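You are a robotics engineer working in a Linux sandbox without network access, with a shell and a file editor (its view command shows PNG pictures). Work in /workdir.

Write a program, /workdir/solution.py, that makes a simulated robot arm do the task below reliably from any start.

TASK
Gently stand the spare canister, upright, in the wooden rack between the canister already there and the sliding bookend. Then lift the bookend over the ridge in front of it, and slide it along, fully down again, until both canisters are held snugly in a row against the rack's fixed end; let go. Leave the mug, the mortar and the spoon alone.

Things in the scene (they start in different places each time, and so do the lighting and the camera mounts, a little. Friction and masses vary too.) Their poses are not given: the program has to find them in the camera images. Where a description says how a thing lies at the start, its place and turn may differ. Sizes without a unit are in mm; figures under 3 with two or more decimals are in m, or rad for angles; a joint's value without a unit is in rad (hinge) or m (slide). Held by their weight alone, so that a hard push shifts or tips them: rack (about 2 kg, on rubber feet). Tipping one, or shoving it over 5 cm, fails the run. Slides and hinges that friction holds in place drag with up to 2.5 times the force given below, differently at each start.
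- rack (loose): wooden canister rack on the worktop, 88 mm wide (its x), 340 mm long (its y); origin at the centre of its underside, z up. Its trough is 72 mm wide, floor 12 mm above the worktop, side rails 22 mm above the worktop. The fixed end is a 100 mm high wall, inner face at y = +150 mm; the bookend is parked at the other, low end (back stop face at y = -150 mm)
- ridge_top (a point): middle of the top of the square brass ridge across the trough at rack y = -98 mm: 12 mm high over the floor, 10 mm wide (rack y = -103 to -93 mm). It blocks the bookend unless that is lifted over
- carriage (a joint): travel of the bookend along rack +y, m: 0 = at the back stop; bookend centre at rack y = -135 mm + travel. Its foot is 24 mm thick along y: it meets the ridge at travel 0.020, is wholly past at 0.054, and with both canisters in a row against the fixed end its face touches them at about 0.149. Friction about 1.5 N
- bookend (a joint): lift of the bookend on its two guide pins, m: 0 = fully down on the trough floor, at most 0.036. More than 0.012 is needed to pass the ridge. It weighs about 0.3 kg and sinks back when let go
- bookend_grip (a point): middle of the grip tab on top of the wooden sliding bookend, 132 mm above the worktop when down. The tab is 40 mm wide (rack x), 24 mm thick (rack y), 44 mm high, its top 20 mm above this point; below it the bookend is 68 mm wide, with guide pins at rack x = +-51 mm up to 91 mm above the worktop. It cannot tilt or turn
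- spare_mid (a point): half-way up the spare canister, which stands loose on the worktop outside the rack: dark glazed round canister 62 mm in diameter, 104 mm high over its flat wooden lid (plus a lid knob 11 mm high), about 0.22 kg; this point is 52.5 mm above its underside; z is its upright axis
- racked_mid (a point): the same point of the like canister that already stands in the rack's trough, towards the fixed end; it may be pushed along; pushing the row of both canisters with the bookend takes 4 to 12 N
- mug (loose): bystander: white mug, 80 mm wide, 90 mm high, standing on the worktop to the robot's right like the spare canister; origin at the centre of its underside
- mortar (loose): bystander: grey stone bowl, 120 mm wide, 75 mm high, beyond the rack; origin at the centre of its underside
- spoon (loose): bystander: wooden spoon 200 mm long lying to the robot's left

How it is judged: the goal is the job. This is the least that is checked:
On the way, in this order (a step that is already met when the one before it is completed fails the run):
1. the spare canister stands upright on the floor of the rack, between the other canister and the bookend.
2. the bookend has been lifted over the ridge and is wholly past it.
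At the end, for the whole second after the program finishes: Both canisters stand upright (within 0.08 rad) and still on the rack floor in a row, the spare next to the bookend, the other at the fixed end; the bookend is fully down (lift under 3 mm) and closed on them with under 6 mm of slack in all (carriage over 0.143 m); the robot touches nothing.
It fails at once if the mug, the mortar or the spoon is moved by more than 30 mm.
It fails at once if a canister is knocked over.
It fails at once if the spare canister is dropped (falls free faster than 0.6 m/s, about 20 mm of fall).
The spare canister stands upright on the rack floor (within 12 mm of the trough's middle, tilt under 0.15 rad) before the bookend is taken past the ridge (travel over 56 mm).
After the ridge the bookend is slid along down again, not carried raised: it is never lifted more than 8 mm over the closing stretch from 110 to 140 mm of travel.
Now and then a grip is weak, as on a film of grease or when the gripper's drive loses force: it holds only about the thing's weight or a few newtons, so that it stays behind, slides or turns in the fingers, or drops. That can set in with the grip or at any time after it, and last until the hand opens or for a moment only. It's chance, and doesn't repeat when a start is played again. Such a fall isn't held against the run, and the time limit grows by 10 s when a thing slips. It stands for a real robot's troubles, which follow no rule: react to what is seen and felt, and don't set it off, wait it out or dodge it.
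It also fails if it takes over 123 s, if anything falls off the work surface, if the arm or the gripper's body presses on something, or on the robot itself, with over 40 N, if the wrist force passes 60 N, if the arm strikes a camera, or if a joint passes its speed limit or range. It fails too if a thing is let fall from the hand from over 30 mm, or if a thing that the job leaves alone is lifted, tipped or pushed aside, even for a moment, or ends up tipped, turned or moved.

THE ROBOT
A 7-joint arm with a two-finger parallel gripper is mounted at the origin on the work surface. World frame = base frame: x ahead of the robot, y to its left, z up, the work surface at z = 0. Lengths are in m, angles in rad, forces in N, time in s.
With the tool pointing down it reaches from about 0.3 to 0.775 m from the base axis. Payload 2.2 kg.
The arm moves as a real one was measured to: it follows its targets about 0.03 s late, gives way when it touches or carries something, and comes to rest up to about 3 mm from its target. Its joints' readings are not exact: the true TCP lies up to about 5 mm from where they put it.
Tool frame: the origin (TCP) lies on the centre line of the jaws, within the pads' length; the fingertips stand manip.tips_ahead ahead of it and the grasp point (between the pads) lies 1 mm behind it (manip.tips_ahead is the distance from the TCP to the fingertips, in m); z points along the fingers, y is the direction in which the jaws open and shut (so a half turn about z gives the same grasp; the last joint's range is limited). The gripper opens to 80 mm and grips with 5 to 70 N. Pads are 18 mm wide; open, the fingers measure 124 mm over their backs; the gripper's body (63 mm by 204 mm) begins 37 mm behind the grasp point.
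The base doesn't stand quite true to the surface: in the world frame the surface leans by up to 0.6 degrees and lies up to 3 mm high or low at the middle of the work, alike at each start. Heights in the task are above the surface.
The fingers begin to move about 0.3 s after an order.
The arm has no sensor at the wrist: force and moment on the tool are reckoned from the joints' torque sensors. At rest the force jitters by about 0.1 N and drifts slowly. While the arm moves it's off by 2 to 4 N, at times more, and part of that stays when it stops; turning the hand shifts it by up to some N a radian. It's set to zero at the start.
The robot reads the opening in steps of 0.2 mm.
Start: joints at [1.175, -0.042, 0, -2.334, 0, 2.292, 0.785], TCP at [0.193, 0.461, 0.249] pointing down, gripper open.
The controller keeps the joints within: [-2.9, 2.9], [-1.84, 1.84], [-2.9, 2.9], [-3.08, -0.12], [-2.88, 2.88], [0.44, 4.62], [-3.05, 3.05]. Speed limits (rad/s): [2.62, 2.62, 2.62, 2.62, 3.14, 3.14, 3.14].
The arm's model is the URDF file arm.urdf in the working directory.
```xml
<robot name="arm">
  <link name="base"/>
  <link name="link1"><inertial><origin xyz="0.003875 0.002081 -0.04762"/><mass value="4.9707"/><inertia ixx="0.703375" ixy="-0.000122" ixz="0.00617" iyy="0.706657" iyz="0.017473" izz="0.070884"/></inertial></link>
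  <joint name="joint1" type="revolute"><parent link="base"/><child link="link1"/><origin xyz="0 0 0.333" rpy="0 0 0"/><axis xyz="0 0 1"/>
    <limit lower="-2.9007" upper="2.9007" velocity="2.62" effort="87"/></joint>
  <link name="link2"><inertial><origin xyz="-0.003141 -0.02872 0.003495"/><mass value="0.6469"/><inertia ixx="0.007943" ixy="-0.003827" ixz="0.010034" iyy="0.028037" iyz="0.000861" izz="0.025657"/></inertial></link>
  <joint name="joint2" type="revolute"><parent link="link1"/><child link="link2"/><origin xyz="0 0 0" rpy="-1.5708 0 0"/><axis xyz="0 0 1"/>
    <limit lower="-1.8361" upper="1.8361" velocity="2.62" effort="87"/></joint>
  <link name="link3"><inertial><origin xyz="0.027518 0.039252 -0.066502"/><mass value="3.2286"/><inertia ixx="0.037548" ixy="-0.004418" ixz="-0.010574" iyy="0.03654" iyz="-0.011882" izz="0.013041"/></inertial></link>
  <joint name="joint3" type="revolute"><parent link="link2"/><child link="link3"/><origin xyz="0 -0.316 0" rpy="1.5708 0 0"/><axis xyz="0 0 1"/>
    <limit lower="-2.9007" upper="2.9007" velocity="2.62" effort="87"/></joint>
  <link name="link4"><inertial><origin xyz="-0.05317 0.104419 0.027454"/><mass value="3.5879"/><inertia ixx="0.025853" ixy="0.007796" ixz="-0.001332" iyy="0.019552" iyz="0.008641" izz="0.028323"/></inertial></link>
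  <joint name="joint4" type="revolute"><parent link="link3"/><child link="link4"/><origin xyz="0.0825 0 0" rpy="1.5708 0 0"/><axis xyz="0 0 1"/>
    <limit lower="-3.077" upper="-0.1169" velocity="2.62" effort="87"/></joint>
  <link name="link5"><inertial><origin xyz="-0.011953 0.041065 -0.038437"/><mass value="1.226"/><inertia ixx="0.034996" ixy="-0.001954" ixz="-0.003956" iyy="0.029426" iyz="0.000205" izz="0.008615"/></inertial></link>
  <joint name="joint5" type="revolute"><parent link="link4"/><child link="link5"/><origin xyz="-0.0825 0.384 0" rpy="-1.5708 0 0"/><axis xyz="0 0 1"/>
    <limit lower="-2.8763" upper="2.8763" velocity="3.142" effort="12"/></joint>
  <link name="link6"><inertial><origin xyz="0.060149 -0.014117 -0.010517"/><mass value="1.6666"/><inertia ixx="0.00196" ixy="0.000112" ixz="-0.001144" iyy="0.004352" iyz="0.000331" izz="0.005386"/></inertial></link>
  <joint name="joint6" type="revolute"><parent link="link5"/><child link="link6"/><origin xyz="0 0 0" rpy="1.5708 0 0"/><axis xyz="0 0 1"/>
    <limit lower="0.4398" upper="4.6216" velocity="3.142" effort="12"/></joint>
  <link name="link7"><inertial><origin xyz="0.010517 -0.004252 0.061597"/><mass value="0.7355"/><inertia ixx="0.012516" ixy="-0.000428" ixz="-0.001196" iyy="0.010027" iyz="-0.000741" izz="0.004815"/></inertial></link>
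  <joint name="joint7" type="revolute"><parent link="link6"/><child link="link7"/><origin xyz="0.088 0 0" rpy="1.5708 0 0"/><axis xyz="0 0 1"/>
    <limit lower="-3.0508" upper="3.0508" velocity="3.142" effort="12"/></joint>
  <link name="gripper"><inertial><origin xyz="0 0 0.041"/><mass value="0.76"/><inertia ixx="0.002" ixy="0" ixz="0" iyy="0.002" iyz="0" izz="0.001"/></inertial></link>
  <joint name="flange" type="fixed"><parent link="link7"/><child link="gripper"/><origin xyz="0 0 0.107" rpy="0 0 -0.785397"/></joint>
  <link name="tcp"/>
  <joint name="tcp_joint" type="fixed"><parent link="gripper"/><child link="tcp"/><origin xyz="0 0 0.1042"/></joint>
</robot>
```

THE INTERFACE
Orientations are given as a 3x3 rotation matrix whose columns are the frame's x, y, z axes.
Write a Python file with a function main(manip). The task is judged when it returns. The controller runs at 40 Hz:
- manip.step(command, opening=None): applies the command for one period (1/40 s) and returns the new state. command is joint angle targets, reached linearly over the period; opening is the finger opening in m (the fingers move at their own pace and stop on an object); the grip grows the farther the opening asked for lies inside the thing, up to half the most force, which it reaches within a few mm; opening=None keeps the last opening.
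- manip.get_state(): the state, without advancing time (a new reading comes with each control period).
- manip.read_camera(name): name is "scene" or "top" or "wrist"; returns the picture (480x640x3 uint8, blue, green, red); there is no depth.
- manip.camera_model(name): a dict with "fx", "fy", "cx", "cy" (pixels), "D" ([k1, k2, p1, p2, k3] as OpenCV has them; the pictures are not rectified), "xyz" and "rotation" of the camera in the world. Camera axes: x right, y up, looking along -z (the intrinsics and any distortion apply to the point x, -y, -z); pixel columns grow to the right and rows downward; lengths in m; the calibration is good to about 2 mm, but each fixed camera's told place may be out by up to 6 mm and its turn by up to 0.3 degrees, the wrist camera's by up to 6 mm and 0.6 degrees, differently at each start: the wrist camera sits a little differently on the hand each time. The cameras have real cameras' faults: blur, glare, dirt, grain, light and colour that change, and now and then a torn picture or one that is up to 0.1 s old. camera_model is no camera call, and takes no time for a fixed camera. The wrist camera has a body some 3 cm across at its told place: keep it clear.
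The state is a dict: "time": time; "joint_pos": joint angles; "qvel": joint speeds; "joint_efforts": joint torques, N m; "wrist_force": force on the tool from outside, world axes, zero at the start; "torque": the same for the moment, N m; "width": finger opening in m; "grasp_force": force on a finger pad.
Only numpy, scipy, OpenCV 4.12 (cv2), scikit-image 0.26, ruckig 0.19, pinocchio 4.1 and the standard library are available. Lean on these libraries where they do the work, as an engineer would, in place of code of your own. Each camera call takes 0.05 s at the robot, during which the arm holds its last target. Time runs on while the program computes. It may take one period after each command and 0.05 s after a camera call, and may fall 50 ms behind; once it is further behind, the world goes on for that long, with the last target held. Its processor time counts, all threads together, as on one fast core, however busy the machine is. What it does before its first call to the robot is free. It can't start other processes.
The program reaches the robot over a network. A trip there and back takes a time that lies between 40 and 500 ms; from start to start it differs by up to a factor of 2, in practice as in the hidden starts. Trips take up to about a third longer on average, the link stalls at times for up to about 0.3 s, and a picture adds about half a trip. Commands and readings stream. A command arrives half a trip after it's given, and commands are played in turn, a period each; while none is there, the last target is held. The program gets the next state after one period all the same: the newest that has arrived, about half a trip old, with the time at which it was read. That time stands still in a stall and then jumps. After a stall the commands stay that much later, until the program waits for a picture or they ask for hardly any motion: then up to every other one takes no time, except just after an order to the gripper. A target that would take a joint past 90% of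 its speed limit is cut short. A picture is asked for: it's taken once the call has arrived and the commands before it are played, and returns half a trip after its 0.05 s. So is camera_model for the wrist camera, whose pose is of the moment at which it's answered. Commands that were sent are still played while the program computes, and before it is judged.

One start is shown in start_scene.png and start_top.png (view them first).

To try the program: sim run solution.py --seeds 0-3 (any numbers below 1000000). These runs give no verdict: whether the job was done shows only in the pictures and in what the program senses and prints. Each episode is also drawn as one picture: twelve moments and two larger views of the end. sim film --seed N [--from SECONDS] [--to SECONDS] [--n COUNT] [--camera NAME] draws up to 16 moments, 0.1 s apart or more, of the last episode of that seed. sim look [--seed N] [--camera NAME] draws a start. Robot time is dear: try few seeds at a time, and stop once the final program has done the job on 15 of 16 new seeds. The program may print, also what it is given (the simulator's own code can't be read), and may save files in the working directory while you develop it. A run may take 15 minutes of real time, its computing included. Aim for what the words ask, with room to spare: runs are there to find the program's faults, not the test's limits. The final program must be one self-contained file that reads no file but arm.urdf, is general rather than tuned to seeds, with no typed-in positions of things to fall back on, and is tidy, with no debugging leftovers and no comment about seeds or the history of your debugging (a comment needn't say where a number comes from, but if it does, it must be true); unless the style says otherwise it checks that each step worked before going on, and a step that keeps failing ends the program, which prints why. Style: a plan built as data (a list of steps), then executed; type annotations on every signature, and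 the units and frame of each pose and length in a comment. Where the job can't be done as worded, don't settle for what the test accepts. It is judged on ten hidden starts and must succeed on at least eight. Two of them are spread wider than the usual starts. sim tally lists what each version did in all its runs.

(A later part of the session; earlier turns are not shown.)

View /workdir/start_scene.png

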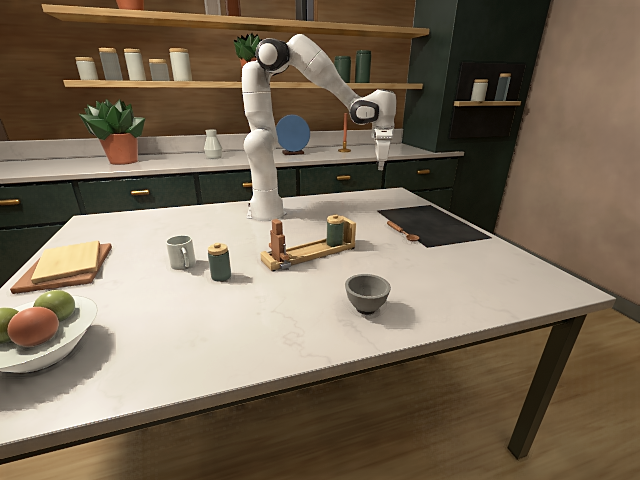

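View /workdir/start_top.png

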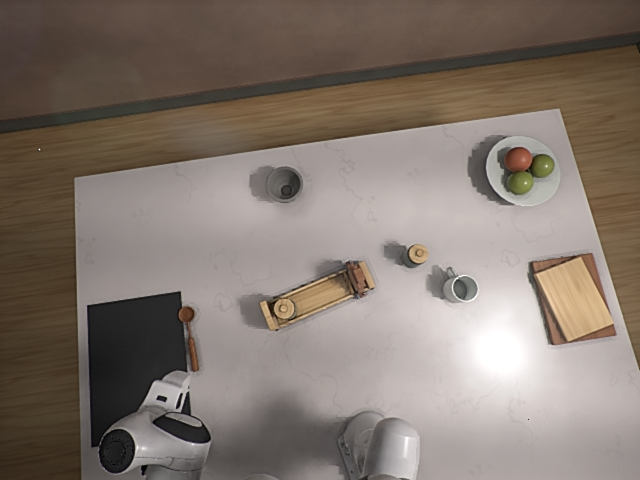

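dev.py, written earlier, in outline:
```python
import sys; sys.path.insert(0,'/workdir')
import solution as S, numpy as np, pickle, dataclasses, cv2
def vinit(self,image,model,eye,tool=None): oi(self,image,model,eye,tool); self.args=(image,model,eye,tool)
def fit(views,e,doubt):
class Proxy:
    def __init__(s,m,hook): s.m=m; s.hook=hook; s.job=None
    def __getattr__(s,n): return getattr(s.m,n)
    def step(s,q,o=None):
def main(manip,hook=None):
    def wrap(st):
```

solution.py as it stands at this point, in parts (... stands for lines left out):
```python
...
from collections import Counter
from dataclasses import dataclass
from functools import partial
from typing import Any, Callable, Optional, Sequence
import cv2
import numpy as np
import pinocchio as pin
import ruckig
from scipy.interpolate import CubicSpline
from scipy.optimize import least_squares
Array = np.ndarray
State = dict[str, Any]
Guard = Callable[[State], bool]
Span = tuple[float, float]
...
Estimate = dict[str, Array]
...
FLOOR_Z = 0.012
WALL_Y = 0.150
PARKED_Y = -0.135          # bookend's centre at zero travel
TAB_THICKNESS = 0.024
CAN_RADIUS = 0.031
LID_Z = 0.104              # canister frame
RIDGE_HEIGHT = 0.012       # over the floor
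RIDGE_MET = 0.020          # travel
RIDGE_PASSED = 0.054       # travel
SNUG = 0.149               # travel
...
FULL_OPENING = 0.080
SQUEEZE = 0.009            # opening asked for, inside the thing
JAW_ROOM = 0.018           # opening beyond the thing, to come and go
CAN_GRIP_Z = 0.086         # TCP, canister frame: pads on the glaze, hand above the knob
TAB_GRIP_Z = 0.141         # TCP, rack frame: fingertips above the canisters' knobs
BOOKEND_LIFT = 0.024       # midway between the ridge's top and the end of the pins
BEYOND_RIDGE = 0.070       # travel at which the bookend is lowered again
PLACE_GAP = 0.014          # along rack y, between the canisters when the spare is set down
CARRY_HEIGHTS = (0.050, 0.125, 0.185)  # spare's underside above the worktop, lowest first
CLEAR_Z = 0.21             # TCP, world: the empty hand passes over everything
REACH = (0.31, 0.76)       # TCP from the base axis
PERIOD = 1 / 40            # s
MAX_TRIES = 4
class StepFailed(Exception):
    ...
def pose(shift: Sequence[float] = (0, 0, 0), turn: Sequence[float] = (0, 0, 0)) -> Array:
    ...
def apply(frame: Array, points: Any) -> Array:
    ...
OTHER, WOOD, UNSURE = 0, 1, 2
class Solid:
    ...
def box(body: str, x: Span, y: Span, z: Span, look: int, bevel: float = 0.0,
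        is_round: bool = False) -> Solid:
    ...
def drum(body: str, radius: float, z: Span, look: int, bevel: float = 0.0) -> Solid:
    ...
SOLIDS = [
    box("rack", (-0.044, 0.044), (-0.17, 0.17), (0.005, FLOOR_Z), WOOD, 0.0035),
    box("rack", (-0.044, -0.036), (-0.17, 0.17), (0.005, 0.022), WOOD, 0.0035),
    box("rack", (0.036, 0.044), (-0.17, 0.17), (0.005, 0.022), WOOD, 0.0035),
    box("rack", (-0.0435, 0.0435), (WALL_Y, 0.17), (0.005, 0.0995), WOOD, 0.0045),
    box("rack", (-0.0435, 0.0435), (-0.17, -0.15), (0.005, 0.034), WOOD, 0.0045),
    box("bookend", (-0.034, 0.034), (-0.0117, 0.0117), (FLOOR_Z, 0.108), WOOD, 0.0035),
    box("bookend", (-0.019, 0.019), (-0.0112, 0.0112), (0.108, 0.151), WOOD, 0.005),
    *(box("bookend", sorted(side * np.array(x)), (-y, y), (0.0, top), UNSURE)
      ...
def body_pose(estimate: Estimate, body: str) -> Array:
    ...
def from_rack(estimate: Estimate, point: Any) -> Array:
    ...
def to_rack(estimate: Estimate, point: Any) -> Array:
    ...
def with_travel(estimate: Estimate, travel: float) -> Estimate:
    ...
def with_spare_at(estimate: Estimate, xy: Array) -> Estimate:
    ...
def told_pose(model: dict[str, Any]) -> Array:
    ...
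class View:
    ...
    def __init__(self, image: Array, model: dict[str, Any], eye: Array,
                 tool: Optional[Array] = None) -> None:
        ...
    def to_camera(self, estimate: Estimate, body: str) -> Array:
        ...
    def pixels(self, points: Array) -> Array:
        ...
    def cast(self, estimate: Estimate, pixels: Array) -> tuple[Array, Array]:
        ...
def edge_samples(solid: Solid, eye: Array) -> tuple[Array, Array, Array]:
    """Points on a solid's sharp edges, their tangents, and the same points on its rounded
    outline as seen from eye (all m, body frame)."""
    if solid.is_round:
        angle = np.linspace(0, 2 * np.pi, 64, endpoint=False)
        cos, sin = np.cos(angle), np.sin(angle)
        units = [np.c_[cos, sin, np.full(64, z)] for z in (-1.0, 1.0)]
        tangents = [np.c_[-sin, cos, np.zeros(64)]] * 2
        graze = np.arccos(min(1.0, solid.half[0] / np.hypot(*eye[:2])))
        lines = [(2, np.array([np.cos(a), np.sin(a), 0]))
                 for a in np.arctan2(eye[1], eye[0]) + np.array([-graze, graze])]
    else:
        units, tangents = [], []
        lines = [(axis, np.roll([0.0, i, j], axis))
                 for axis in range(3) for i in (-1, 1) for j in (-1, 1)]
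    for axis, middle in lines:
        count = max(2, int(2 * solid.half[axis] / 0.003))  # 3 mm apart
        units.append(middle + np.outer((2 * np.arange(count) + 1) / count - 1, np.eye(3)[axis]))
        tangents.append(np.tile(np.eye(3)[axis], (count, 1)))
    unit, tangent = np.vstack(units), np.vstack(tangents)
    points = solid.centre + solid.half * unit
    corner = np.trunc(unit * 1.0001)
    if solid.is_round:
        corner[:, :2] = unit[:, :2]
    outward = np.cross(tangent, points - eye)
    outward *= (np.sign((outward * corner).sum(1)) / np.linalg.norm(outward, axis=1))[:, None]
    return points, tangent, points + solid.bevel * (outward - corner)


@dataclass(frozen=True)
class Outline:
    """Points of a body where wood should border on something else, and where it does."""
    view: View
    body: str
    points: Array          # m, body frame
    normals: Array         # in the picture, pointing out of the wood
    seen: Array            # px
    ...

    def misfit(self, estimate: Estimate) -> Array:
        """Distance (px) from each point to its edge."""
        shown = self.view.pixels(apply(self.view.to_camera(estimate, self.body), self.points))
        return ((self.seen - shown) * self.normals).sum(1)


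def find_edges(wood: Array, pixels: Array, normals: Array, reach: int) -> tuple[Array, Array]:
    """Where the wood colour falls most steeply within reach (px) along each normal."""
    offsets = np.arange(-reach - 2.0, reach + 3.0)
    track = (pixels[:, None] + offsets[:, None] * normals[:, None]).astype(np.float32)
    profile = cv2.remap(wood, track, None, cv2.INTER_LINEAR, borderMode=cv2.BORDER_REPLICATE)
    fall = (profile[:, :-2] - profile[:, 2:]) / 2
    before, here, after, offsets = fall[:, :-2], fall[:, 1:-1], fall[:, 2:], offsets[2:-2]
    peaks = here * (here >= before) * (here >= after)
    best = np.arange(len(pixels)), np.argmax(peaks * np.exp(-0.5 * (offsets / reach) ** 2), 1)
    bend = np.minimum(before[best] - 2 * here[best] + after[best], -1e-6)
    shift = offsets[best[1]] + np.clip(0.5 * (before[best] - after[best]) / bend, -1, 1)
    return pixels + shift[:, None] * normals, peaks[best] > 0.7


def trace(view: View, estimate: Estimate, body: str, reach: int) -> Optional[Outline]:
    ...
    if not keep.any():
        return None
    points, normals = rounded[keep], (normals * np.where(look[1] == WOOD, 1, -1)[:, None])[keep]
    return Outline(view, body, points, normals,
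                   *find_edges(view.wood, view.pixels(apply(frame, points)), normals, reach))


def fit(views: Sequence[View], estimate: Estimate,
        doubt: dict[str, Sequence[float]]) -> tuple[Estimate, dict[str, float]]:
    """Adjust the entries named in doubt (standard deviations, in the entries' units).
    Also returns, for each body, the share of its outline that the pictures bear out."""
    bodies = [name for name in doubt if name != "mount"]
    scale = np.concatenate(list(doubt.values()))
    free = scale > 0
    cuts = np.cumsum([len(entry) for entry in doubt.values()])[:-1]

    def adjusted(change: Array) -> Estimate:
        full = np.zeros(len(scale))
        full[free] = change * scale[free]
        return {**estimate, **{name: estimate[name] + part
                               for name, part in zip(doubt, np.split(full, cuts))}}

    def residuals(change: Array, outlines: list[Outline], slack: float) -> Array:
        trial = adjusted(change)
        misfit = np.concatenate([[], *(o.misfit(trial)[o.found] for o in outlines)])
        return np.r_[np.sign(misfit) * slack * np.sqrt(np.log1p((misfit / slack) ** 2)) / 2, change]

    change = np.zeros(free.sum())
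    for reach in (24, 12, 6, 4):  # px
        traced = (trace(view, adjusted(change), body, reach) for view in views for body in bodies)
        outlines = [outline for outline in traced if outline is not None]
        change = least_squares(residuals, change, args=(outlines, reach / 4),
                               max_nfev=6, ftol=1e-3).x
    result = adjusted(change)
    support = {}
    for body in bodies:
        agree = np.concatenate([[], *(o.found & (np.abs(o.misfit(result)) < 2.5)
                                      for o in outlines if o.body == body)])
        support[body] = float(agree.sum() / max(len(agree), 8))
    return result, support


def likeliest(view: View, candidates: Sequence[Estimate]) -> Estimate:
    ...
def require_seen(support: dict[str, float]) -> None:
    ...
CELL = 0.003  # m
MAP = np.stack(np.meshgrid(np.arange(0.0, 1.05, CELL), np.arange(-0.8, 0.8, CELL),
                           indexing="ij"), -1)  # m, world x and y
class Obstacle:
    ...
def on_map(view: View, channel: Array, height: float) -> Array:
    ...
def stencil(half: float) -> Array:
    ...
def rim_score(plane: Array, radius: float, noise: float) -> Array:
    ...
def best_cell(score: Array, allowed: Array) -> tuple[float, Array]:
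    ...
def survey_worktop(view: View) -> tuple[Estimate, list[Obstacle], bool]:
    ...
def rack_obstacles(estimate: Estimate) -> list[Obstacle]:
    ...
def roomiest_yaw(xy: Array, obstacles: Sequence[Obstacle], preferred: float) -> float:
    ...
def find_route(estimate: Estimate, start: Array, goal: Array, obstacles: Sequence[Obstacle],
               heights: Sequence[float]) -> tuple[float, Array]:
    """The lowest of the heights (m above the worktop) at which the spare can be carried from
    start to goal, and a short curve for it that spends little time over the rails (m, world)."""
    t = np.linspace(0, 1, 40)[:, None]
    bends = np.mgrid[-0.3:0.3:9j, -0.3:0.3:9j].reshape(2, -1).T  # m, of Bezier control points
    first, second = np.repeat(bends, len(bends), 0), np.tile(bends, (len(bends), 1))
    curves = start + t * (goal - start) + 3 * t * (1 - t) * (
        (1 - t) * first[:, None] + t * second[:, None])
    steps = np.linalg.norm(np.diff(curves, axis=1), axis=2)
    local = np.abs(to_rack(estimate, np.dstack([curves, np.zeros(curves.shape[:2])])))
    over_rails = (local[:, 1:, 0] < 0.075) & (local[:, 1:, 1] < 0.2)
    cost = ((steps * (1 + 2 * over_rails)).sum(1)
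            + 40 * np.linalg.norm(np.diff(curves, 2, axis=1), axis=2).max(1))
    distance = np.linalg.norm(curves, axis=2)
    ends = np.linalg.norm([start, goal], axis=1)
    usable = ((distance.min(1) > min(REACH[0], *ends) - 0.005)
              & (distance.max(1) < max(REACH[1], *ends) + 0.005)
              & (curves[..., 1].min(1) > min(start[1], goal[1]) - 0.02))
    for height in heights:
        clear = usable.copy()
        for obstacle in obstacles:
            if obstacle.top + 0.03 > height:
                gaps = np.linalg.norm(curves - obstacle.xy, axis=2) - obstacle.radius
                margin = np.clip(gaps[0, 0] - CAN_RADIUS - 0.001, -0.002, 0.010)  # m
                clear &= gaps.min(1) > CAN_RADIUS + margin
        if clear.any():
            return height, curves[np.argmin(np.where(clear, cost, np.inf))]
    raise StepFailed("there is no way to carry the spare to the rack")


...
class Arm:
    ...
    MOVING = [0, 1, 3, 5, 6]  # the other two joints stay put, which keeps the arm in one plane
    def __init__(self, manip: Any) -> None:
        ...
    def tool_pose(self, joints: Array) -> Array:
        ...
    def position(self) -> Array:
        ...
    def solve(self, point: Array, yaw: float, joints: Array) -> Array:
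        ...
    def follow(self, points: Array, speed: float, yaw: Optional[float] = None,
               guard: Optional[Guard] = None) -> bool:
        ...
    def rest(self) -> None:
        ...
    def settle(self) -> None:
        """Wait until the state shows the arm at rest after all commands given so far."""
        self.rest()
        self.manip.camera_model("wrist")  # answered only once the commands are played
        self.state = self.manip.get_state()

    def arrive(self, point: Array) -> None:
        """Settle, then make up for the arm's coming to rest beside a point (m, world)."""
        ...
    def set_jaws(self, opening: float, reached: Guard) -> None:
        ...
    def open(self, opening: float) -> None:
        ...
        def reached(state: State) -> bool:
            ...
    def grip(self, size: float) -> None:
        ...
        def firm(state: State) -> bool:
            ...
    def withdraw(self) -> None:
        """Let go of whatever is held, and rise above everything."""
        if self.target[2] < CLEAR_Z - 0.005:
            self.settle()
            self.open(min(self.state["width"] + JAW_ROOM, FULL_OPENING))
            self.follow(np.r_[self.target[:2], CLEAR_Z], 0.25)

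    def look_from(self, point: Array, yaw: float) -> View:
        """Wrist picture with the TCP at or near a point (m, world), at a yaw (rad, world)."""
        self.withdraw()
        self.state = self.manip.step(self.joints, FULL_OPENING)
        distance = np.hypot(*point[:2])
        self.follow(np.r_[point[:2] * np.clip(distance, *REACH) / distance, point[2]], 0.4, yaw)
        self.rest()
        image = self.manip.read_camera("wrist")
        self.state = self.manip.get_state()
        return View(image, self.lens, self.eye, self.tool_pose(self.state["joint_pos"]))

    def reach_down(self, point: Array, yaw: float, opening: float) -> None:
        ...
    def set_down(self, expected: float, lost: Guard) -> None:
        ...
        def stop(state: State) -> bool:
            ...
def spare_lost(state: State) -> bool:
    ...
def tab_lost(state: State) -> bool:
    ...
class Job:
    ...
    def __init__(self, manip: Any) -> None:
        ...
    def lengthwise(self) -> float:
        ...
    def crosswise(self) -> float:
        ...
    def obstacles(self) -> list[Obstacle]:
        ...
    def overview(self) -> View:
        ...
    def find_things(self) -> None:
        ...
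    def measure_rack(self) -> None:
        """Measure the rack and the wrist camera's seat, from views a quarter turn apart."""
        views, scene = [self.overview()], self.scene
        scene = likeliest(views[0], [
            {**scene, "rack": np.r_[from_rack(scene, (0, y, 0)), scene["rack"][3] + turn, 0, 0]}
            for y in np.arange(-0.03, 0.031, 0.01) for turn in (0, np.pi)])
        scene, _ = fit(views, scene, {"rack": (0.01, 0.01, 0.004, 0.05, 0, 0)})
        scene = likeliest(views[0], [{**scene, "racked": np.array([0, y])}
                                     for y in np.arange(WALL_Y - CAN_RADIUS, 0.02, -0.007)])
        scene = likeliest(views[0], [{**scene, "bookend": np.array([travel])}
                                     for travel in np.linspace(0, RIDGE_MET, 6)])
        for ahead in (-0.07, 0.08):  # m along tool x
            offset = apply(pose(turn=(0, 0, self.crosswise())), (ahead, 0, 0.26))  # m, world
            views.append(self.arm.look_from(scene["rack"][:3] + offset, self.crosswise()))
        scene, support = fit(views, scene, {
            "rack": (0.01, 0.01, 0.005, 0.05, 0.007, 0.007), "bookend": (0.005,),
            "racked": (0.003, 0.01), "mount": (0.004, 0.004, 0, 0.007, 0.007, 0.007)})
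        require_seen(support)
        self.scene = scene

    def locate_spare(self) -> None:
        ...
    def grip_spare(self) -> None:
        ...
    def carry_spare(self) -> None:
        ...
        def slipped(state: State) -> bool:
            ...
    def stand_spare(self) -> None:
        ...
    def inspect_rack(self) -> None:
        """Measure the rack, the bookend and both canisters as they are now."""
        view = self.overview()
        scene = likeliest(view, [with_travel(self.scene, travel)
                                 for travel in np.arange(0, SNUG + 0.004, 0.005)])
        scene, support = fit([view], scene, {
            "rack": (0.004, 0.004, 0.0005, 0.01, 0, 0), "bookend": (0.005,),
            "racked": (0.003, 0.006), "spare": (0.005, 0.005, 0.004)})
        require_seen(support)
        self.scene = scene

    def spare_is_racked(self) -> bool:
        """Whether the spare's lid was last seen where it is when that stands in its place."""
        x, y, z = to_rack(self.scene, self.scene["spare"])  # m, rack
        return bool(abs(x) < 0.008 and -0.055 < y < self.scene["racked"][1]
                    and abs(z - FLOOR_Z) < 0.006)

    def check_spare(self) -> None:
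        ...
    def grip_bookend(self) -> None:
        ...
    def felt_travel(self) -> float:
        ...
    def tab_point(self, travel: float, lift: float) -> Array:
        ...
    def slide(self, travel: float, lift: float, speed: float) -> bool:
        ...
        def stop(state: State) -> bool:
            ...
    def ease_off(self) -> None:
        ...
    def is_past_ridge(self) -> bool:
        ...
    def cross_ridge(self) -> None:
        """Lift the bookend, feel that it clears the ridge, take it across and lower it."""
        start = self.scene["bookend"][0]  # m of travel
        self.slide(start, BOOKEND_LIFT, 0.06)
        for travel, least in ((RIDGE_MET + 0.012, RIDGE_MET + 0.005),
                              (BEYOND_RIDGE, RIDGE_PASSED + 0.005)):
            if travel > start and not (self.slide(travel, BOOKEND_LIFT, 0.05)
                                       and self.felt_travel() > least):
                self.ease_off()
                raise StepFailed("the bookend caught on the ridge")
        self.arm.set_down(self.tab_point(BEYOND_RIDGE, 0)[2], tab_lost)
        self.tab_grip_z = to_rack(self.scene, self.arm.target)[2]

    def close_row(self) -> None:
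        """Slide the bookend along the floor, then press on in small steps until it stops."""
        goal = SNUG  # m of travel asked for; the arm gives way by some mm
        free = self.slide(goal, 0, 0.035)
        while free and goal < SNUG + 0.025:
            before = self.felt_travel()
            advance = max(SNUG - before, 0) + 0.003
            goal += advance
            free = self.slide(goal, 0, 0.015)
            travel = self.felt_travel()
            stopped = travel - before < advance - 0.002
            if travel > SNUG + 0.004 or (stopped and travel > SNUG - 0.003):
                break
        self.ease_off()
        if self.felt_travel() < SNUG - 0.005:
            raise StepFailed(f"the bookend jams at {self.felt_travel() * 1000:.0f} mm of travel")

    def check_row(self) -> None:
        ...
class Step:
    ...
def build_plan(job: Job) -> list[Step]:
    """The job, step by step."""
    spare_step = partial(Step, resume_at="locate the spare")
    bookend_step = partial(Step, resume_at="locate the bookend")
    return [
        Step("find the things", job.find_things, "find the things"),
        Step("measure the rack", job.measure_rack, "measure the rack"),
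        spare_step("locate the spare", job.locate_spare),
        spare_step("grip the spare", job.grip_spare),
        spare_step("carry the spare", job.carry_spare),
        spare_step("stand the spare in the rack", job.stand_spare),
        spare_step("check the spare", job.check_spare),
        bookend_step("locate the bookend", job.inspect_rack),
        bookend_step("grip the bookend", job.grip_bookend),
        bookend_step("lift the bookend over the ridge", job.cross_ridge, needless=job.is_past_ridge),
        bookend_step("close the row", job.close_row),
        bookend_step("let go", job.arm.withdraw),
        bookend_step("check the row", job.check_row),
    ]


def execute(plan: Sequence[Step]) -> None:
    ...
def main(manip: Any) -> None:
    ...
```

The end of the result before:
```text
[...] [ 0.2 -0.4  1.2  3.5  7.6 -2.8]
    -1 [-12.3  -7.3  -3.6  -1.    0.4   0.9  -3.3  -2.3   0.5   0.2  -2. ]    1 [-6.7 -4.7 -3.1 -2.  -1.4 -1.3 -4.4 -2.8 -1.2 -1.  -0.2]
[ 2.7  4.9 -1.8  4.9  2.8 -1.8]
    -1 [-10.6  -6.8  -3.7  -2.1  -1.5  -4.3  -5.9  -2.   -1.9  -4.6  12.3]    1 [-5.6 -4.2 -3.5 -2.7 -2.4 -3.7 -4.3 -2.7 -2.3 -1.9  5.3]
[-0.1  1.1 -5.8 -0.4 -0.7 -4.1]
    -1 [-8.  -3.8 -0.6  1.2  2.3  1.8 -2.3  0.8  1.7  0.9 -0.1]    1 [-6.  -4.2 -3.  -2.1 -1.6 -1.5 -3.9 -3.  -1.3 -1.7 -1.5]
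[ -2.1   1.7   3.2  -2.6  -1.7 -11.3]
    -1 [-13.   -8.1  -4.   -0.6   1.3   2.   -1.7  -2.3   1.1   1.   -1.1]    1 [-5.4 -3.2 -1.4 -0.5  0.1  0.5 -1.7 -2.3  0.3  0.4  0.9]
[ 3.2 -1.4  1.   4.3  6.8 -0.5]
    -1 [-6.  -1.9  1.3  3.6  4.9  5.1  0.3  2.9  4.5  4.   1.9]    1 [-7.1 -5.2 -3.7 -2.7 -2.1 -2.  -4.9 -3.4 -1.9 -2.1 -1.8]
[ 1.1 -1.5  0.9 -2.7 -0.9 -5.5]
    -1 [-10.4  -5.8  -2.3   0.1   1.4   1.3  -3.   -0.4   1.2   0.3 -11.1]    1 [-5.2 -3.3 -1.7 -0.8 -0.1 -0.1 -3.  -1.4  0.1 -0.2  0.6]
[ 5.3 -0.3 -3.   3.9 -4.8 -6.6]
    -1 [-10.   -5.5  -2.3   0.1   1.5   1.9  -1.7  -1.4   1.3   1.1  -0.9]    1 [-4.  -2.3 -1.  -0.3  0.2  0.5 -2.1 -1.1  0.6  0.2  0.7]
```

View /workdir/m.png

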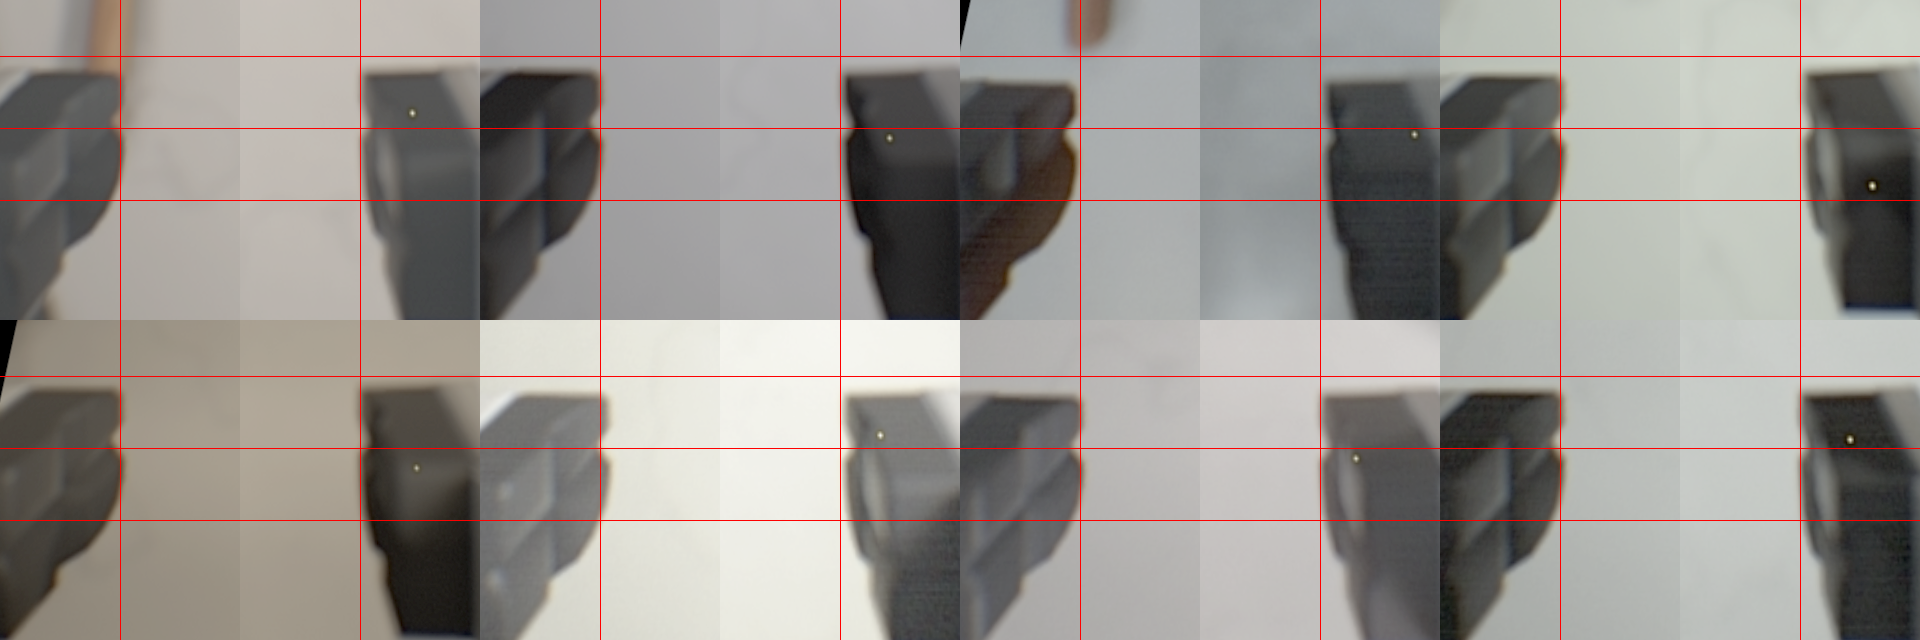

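```bash
cd /workdir; python3 - <<'E'
s=open('solution.py').read()
def rep(a,b):
    global s
    assert s.count(a)==1,(s.count(a),a); s=s.replace(a,b)
rep('''def fit(views:''','''def trace_pads(view: View, estimate: Estimate, reach: int) -> Outline:
    """Match the dark pads of the fully open fingers to edges within reach (px)."""
    samples = []  # point (m, tool) and direction out of the pad in the picture
    for side in (-1, 1):
        samples += [((x, side * FULL_OPENING / 2, 0.007), (-side, 0))
                    for x in (-0.006, -0.005, -0.004, -0.003, -0.002, 0.004, 0.005)]
        samples += [((0.0065, side * y, 0.007), (0, -1)) for y in (0.043, 0.044, 0.045, 0.046)]
    points, normals = (np.array(column, float) for column in zip(*samples))
    pixels = view.pixels(apply(view.to_camera(estimate, "tool"), points))
    return Outline(view, "tool", points, normals, *find_edges(-view.grey, pixels, normals, reach))


def fit(views:''')
rep('''        outlines = [outline for outline in traced if outline is not None]
''','''        outlines = [outline for outline in traced if outline is not None]
        if "mount" in doubt:
            outlines += [trace_pads(view, adjusted(change), reach) for view in views]
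''')
rep('''def find_edges(wood: Array,''','''def find_edges(channel: Array,''')
rep("Where the wood colour falls most steeply","Where a picture's channel falls most steeply")
rep("cv2.remap(wood, track","cv2.remap(channel, track")
rep('''"""Points of a body where wood should border on something else, and where it does."""''','''"""Points on the outline of a body, and the edges found near them in a picture."""''')
rep("pointing out of the wood","pointing out of the wood or the pad")
rep("(0.004, 0.004, 0, 0.007, 0.007, 0.007)","(0.004, 0.004, 0.004, 0.007, 0.007, 0.007)")
rep("from views a quarter turn apart.","from views a quarter turn apart.")
rep('''    def look_from(self''','''    def look(self) -> View:
        """Wrist picture from where the hand comes to rest."""
        self.rest()
        image = self.manip.read_camera("wrist")
        self.state = self.manip.get_state()
        return View(image, self.lens, self.eye, self.tool_pose(self.state["joint_pos"]))

    def look_from(self''')
rep('''0.4, yaw)
        self.rest()
        image = self.manip.read_camera("wrist")
        self.state = self.manip.get_state()
        return View(image, self.lens, self.eye, self.tool_pose(self.state["joint_pos"]))
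''','''0.4, yaw)
        return self.look()
''')
i=s.index('        """Lift the bookend, feel that'); j=s.index("        self.arm.set_down(self.tab_point")
s=s[:i]+'''        """Lift the bookend, try a short way whether it clears the ridge, take it across and
        lower it. Caught, it would drag the rack along, so the try is judged by camera."""
        start, trial = self.scene["bookend"][0], RIDGE_MET + 0.012  # m of travel
        self.slide(start, BOOKEND_LIFT, 0.06)
        if start < trial:
            self.slide(trial, BOOKEND_LIFT, 0.04)
            seen, support = fit([self.arm.look()], {**self.scene, "bookend": np.array([trial])},
                                {"rack": (0.005, 0.005, 0, 0.005, 0, 0)})
            travel = to_rack(seen, self.arm.position())[1] - PARKED_Y  # m
            if min(travel, self.felt_travel()) < RIDGE_MET + 0.005:
                self.ease_off()
                raise StepFailed("the bookend caught on the ridge")
        self.slide(BEYOND_RIDGE, BOOKEND_LIFT, 0.05)
        if self.felt_travel() < RIDGE_PASSED + 0.005:
            self.ease_off()
            raise StepFailed("the bookend did not get past the ridge")
'''+s[j:]
s=s.replace("seen, support = fit([self.arm.look()]","seen, _ = fit([self.arm.look()]").replace('''np.array([trial])},
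                                {"rack"''','''np.array([trial])},
                          {"rack"''')
rep("max(SNUG - before, 0) + 0.003","max(SNUG - before, 0) + 0.0025")
rep("advance - 0.002\n","advance - 0.0017\n")
rep("(0.005, 0.005, 0.004)","(0.005, 0.005, 0.0005)")
rep('''        x, y, z = to_rack(self.scene, self.scene["spare"])  # m, rack
        return bool(abs(x) < 0.008 and -0.055 < y < self.scene["racked"][1]
                    and abs(z - FLOOR_Z) < 0.006)''','''        x, y, _ = to_rack(self.scene, self.scene["spare"])  # m, rack
        return bool(abs(x) < 0.008 and -0.055 < y < self.scene["racked"][1])''')
open('solution.py','w').write(s)
E
cat > t7.py <<'E'
import pickle,glob,numpy as np,solution as S
np.set_printoptions(precision=1,suppress=True,linewidth=200)
for f in sorted(glob.glob('d/run*')):
    tag,A,e,doubt,r,sup=pickle.load(open(f,'rb'))['fits'][1]; e['spare']=e['spare'][:3]; doubt['mount']=(.004,)*3+(.007,)*3; V=[S.View(*a) for a in A]
    r2,s2=S.fit(V,e,doubt); print(f,r['rack']*1e3,r['mount']*1e3,'\n   ->',r2['rack']*1e3,r2['mount']*1e3,s2,[ (np.abs(S.trace_pads(v,r2,4).misfit(r2))<2).mean().round(2) for v in V])
E
python3 t7.py
cat > devA.py <<'E'
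import sys; sys.path.insert(0,'/workdir')
import dev, numpy as np, solution as S
# test harness: opens the fingers behind the program's back to imitate lost grips
st=dict(n=0,done=set(),t=0)
def hook(p,o):
    j=p.job; tag=dev.TAG[0]
    if st['t']>0:
        st['t']-=1
        if st['t']==0: return st['back']
        return None
    if not j.scene: return o
    x,y,z=S.to_rack(j.scene,j.arm.target)
    if tag=='carry the spare' and 'a' not in st['done'] and z>.125 and y>-.2: st['done'].add('a'); st.update(t=12,back=.053); print('INJECT carry'); return .064
    if tag.startswith('stand') and 'b' not in st['done'] and z<.134: st['done'].add('b'); st.update(t=12,back=.053); print('INJECT stand'); return .064
    if tag.startswith('lift') and 'c' not in st['done'] and z>.160: st['done'].add('c'); st.update(t=14,back=.015); print('INJECT lift'); return .026
    return o
def main(manip): dev.main(manip,hook)
E
cat > devB.py <<'E'
import sys; sys.path.insert(0,'/workdir')
import dev, numpy as np, solution as S
# test harness: first lift too low (as after a partial slide), then a release on top of the ridge
st=dict(n=0)
ocr=S.Job.cross_ridge; osl=S.Job.slide
def cr(self):
    st['n']+=1; S.BOOKEND_LIFT=.008 if st['n']==1 else .024; ocr(self)
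def sl(self,travel,lift,speed):
    if st['n']==2 and travel==S.BEYOND_RIDGE: osl(self,.04,lift,speed); raise S.StepFailed('INJECT on ridge')
    return osl(self,travel,lift,speed)
S.Job.cross_ridge=cr; S.Job.slide=sl
def main(manip): dev.main(manip)
E
sim run devA.py --seeds 7; sim run devB.py --seeds 4
```

```text
d/run_488_5.pk [ 495.2    5.9    1.4 -281.2   -5.    -0.5] [ 5.3 -0.3  0.   3.9 -4.8 -6.6] 
   -> [ 495.2    5.8    5.  -280.8   -4.7   -1. ] [ 5.  -0.4 -3.7  4.7 -4.5 -7.1] {'rack': 0.9891135303265941, 'bookend': 0.9072164948453608, 'racked': 1.0} [np.float64(1.0), np.float64(1.0), np.float64(1.0)]
d/run_497_-32.pk [497.8 -31.2   5.3 165.5  -1.1   0.3] [ 1.1 -1.5  0.  -2.7 -0.9 -5.5] 
   -> [497.8 -31.2   4.6 165.1  -2.3  -0.5] [ 0.9 -1.7  0.6 -2.1 -0.2 -4.5] {'rack': 0.972972972972973, 'bookend': 0.8470588235294118, 'racked': 0.96} [np.float64(1.0), np.float64(0.91), np.float64(1.0)]
d/run_554_29.pk [ 558.2   26.7    5.4 -287.9   -0.4    0.9] [ 3.2 -1.4  0.   4.3  6.8 -0.5] 
   -> [ 558.1   26.6    5.6 -287.7   -0.6    3.8] [ 3.5 -2.5  0.3  2.6  9.6 -0.3] {'rack': 0.9924242424242424, 'bookend': 0.9207920792079208, 'racked': 1.0} [np.float64(1.0), np.float64(1.0), np.float64(1.0)]
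d/run_562_232.pk [569.1 227.4   2.6 269.6  -3.3  -0.8] [ 2.7  4.9  0.   4.9  2.8 -1.8] 
   -> [569.  227.3   3.7 270.2  -2.4   2.4] [ 2.5  4.3 -0.7  5.1  4.3 -1.2] {'rack': 0.9922239502332815, 'bookend': 0.9081632653061225, 'racked': 1.0} [np.float64(1.0), np.float64(1.0), np.float64(1.0)]
d/run_609_102.pk [606.8 102.6   7.6 -77.1  -3.4   4.6] [ -2.1   1.7   0.   -2.6  -1.7 -11.3] 
   -> [607.  102.4   4.9 -77.5  -4.    2.2] [ -3.2   1.6   2.5   1.1  -0.9 -10.6] {'rack': 0.9659763313609467, 'bookend': 0.9042553191489362, 'racked': 1.0} [np.float64(1.0), np.float64(1.0), np.float64(1.0)]
d/run_618_86.pk [ 618.    86.    -1.4 -243.   -12.3    5.7] [-0.1  1.1  0.  -0.4 -0.7 -4.1] 
   -> [ 618.1   85.8    4.5 -243.6  -14.3    4.1] [-0.7  0.4 -6.1  1.5  1.7 -2.6] {'rack': 0.962536023054755, 'bookend': 0.8137254901960784, 'racked': 1.0} [np.float64(1.0), np.float64(1.0), np.float64(1.0)]
seed 7: ran (104.29 s, 2.62 s of it while the program computed)
  peaks (forces smoothed over 0.04 s; joint_speed as a share of its limit): {'wrist_N': 14.1, 'joint_speed': 0.56}
  printed:
      2.7 find the things: tcp(rack) [-462.9  330.1  248.6] err [0. 0. 0.] Frange [0 0 0]
       fit rack[ 595.1   53.4    3.8 -162.5    0.     0. ](0.97)
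       fit rack[ 597.3   50.1    4.8 -162.    -4.9    4. ](1.00) bookend[9.1](0.75) racked[ -0.9 112.2](0.98) mount[-0.1  2.7 -0.6  7.4 -1.2  0.6]
     10.2 measure the rack: tcp(rack) [ -1.8  81.2 258.4] err [ 0.7 -0.5 -1. ] Frange [11.  11.1  3.3]
       fit spare[ 400.7 -415.2    7.2](1.00)
     13.1 locate the spare: tcp(rack) [-120.3 -493.9  231.1] err [ 0.8 -0.8 -1. ] Frange [ 7.7 18.2  2.8]
     16.5 grip the spare: tcp(rack) [-118.9 -491.9   84.5] err [ 0.2 -0.6 -0.8] Frange [2.5 2.1 5. ]
    Could not carry the spare: it slipped out of the fingers.
       fit spare[ 402.7 -415.9    7.9](1.00)
     21.9 locate the spare: tcp(rack) [-119.6 -492.8  231. ] err [-0.  -0.7 -1. ] Frange [2.2 2.1 4.6]
     25.4 grip the spare: tcp(rack) [-117.  -492.4   85.2] err [ 0.1 -0.7 -0.8] Frange [2.7 2.5 4.8]
    INJECT carry
    Could not carry the spare: it slipped out of the fingers.
       fit spare[459.9  -9.3   4.9](0.11)
       fit spare[446.4 -51.9   3.2](1.00)
     35.0 locate the spare: tcp(rack) [-116.8  -72.   233.7] err [-0.2 -0.8 -0.7] Frange [6.7 4.6 7.3]
     38.8 grip the spare: tcp(rack) [-132.1 -125.8   82.6] err [ 0.5 -0.4 -0.7] Frange [3.8 4.6 4.4]
     43.1 carry the spare: tcp(rack) [ -0.3  35.8 132.9] err [-0.4 -0.5 -2.3] Frange [4.4 7.9 5.2]
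    INJECT stand
    Could not stand the spare in the rack: it slipped out of the fingers.
       fit spare[605.5  94.7  16.2](1.00)
     49.8 locate the spare: tcp(rack) [ -0.2  35.2 234.3] err [ 0.3 -0.1 -1.1] Frange [ 5.4  2.2 19.1]
     53.2 grip the spare: tcp(rack) [ 0.9 44.7 96.8] err [ 0.3 -0.2 -0.9] Frange [2.3 2.7 5.2]
     56.6 carry the spare: tcp(rack) [  0.2  35.8 133. ] err [ 0.1 -0.5 -2.1] Frange [2.6 2.6 4.9]
     64.0 stand the spare in the rack: tcp(rack) [  2.   36.4 132.9] err [  2.   -0.2 -72.5] Frange [3.6 2.7 9. ]
       fit rack[ 597.2   51.1    4.8 -160.6   -4.9    4. ](1.00) bookend[9.3](0.70) racked[ -0.8 112.2](0.98) spare[-0.2 35.5 11.9](1.00)
     66.3 check the spare: tcp(rack) [ 33.9  14.9 299.3] err [-0.5 -0.3 -0.9] Frange [3.3 4.3 4.2]
       fit rack[ 597.3   51.     4.8 -161.1   -4.9    4. ](1.00) bookend[9.3](0.62) racked[ -1.1 112.2](0.98) spare[-0.4 35.5 11.8](1.00)
     68.2 locate the bookend: tcp(rack) [ 33.5  15.9 299.3] err [-0.5 -0.5 -0.9] Frange [0.6 1.  0.4]
     71.9 grip the bookend: tcp(rack) [   0.3 -126.   140.1] err [ 0.3 -0.3 -0.9] Frange [4.  5.7 4.6]
    INJECT lift
    Could not lift the bookend over the ridge: it slipped out of the fingers.
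       fit rack[ 597.3   51.1    4.8 -159.8   -4.9    4. ](1.00) bookend[9.7](0.64) racked[ -0.8 112.2](0.98) spare[-0.4 35.4 11.7](1.00)
     79.2 locate the bookend: tcp(rack) [ 34.4  15.9 299.2] err [ 0.2 -0.4 -1. ] Frange [3.  7.1 5.2]
     83.0 grip the bookend: tcp(rack) [  -0.2 -125.7  139.8] err [-0.3 -0.4 -1.2] Frange [4.5 8.6 6.3]
       fit rack[ 596.8   49.6    4.8 -161.5   -4.9    4. ](0.97)
     92.9 lift the bookend over the ridge: tcp(rack) [  0.  -67.6 139.8] err [-0.5 -2.7  0. ] Frange [ 3.4  7.4 11.5]
     98.4 close the row: tcp(rack) [  0.2  14.1 140. ] err [-0.  -1.5  0.2] Frange [3.  5.4 5.8]
    100.8 let go: tcp(rack) [  0.9  15.5 147. ] err [  0.9  -0.2 -58.4] Frange [2.2 9.  5.8]
       fit rack[ 597.2   50.4    5.1 -161.6   -4.9    4. ](1.00) bookend[149.7](0.78) racked[ -1.1 120. ](1.00) spare[ 0.1 59.1 11.3](0.98)
    The row is closed, with the bookend at 149.7 mm of travel.
    102.7 check the row: tcp(rack) [ 34.3  16.7 298.9] err [ 0.3 -0.4 -1. ] Frange [3.1 2.4 7.4]
    d/run_595_53.pk
seed 7 drawn, picture: /workdir/pics/film_14_7.png
1 run
seed 4: ran (86.37 s, 2.26 s of it while the program computed)
  peaks (forces smoothed over 0.04 s; joint_speed as a share of its limit): {'wrist_N': 9.73, 'joint_speed': 0.56}
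  printed:
      3.0 find the things: tcp(rack) [-492.8  254.8  248.6] err [0. 0. 0.] Frange [0 0 0]
       fit rack[ 618.2   86.    -1.2 -249.5    0.     0. ](0.97)
       fit rack[ 618.4   85.3    4.5 -249.   -11.9    3.4](0.97) bookend[8.7](0.80) racked[ 1.  90.3](1.00) mount[-1.   0.7 -6.3  3.8  0.3  1.3]
     11.0 measure the rack: tcp(rack) [  0.   77.6 254.1] err [ 0.9 -0.2 -1.2] Frange [ 6.1 11.3  3.5]
       fit spare[ 498.7 -186.7    6.1](1.00)
     13.4 locate the spare: tcp(rack) [ -56.4 -293.2  230.8] err [ 0.3 -0.2 -1.1] Frange [ 5.5 11.6  2. ]
     16.9 grip the spare: tcp(rack) [ -49.2 -294.    83.2] err [-0.2  0.2 -0.7] Frange [2.1 2.5 5. ]
     22.2 carry the spare: tcp(rack) [  0.5  14.1 132.8] err [ 0.4 -0.4 -2.5] Frange [3.7 5.5 6.4]
     29.9 stand the spare in the rack: tcp(rack) [  1.3  14.8 106.6] err [  1.3  -0.2 -99.1] Frange [ 2.6  3.  10.8]
       fit rack[ 618.9   87.2    4.5 -245.8  -11.9    3.4](1.00) bookend[8.6](1.00) racked[ 1.  90.3](1.00) spare[-0.8 14.2 11.8](1.00)
     32.5 check the spare: tcp(rack) [ 34.5  11.7 299.1] err [-0.5 -0.3 -1. ] Frange [2.5 3.7 5.5]
       fit rack[ 618.9   87.1    4.6 -246.1  -11.9    3.4](1.00) bookend[8.7](1.00) racked[ 0.9 90.3](1.00) spare[-0.8 14.3 11.7](1.00)
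     34.5 locate the bookend: tcp(rack) [ 34.3  13.8 299.3] err [-0.7 -0.5 -0.8] Frange [0.4 0.3 0.7]
     38.5 grip the bookend: tcp(rack) [   0.1 -127.1  139.9] err [-0.1 -0.8 -1.1] Frange [3.1 8.2 4.5]
       fit rack[ 620.4   95.7    4.6 -245.6  -11.9    3.4](0.97)
    Could not lift the bookend over the ridge: the bookend caught on the ridge.
       fit rack[ 620.7   96.8    4.7 -244.5  -11.9    3.4](1.00) bookend[24.8](0.62) racked[ 0.9 90.4](1.00) spare[-1.  14.3 11.5](1.00)
     47.8 locate the bookend: tcp(rack) [ 35.6   3.9 298.8] err [ 0.1 -0.5 -1.2] Frange [3.2 7.9 7. ]
     51.9 grip the bookend: tcp(rack) [   0.3 -116.5  151.7] err [-1.2 -6.2 -1.2] Frange [ 6.2 10.3  4.1]
       fit rack[ 621.6  105.6    4.7 -244.7  -11.9    3.4](0.97)
    Could not lift the bookend over the ridge: the bookend caught on the ridge.
       fit rack[ 621.8  108.4    4.7 -239.3  -11.9    3.4](1.00) bookend[24.5](0.60) racked[ 0.8 90.3](1.00) spare[-1.1 14.2 11.4](1.00)
     61.0 locate the bookend: tcp(rack) [ 36.4   2.5 298.9] err [-0.3 -0.1 -1.2] Frange [5.5 9.2 8.6]
     64.9 grip the bookend: tcp(rack) [   0.6 -117.6  151.9] err [-1.1 -7.  -1. ] Frange [4.4 8.3 3.8]
       fit rack[ 622.9  116.6    4.7 -241.2  -11.9    3.4](0.97)
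    Could not lift the bookend over the ridge: the bookend caught on the ridge.
       fit rack[ 623.3  121.5    4.8 -238.1  -11.9    3.4](0.89) bookend[128.9](0.00) racked[ 0.6 90.2](1.00) spare[-1.3 14.2 10.9](1.00)
    Could not locate the bookend: only 0% of the outline of 'bookend' is where it should be.
       fit rack[ 623.   117.7    4.5 -239.9  -11.9    3.4](1.00) bookend[24.6](0.60) racked[ 0.9 90.3](1.00) spare[-0.9 14.2 11.5](1.00)
     75.9 locate the bookend: tcp(rack) [ 36.1   4.8 299. ] err [ 0.2 -0.2 -1.2] Frange [0.6 0.4 0.4]
     79.9 grip the bookend: tcp(rack) [   0.5 -116.5  151.9] err [-1.  -6.1 -1. ] Frange [ 6.1 11.3  4.4]
       fit rack[ 623.9  126.5    4.5 -239.2  -11.9    3.4](0.97)
    Could not lift the bookend over the ridge: the bookend caught on the ridge.
    Giving up after 4 tries at this step.
    d/run_618_86.pk
seed 4 drawn, picture: /workdir/pics/film_15_4.png
1 run
```

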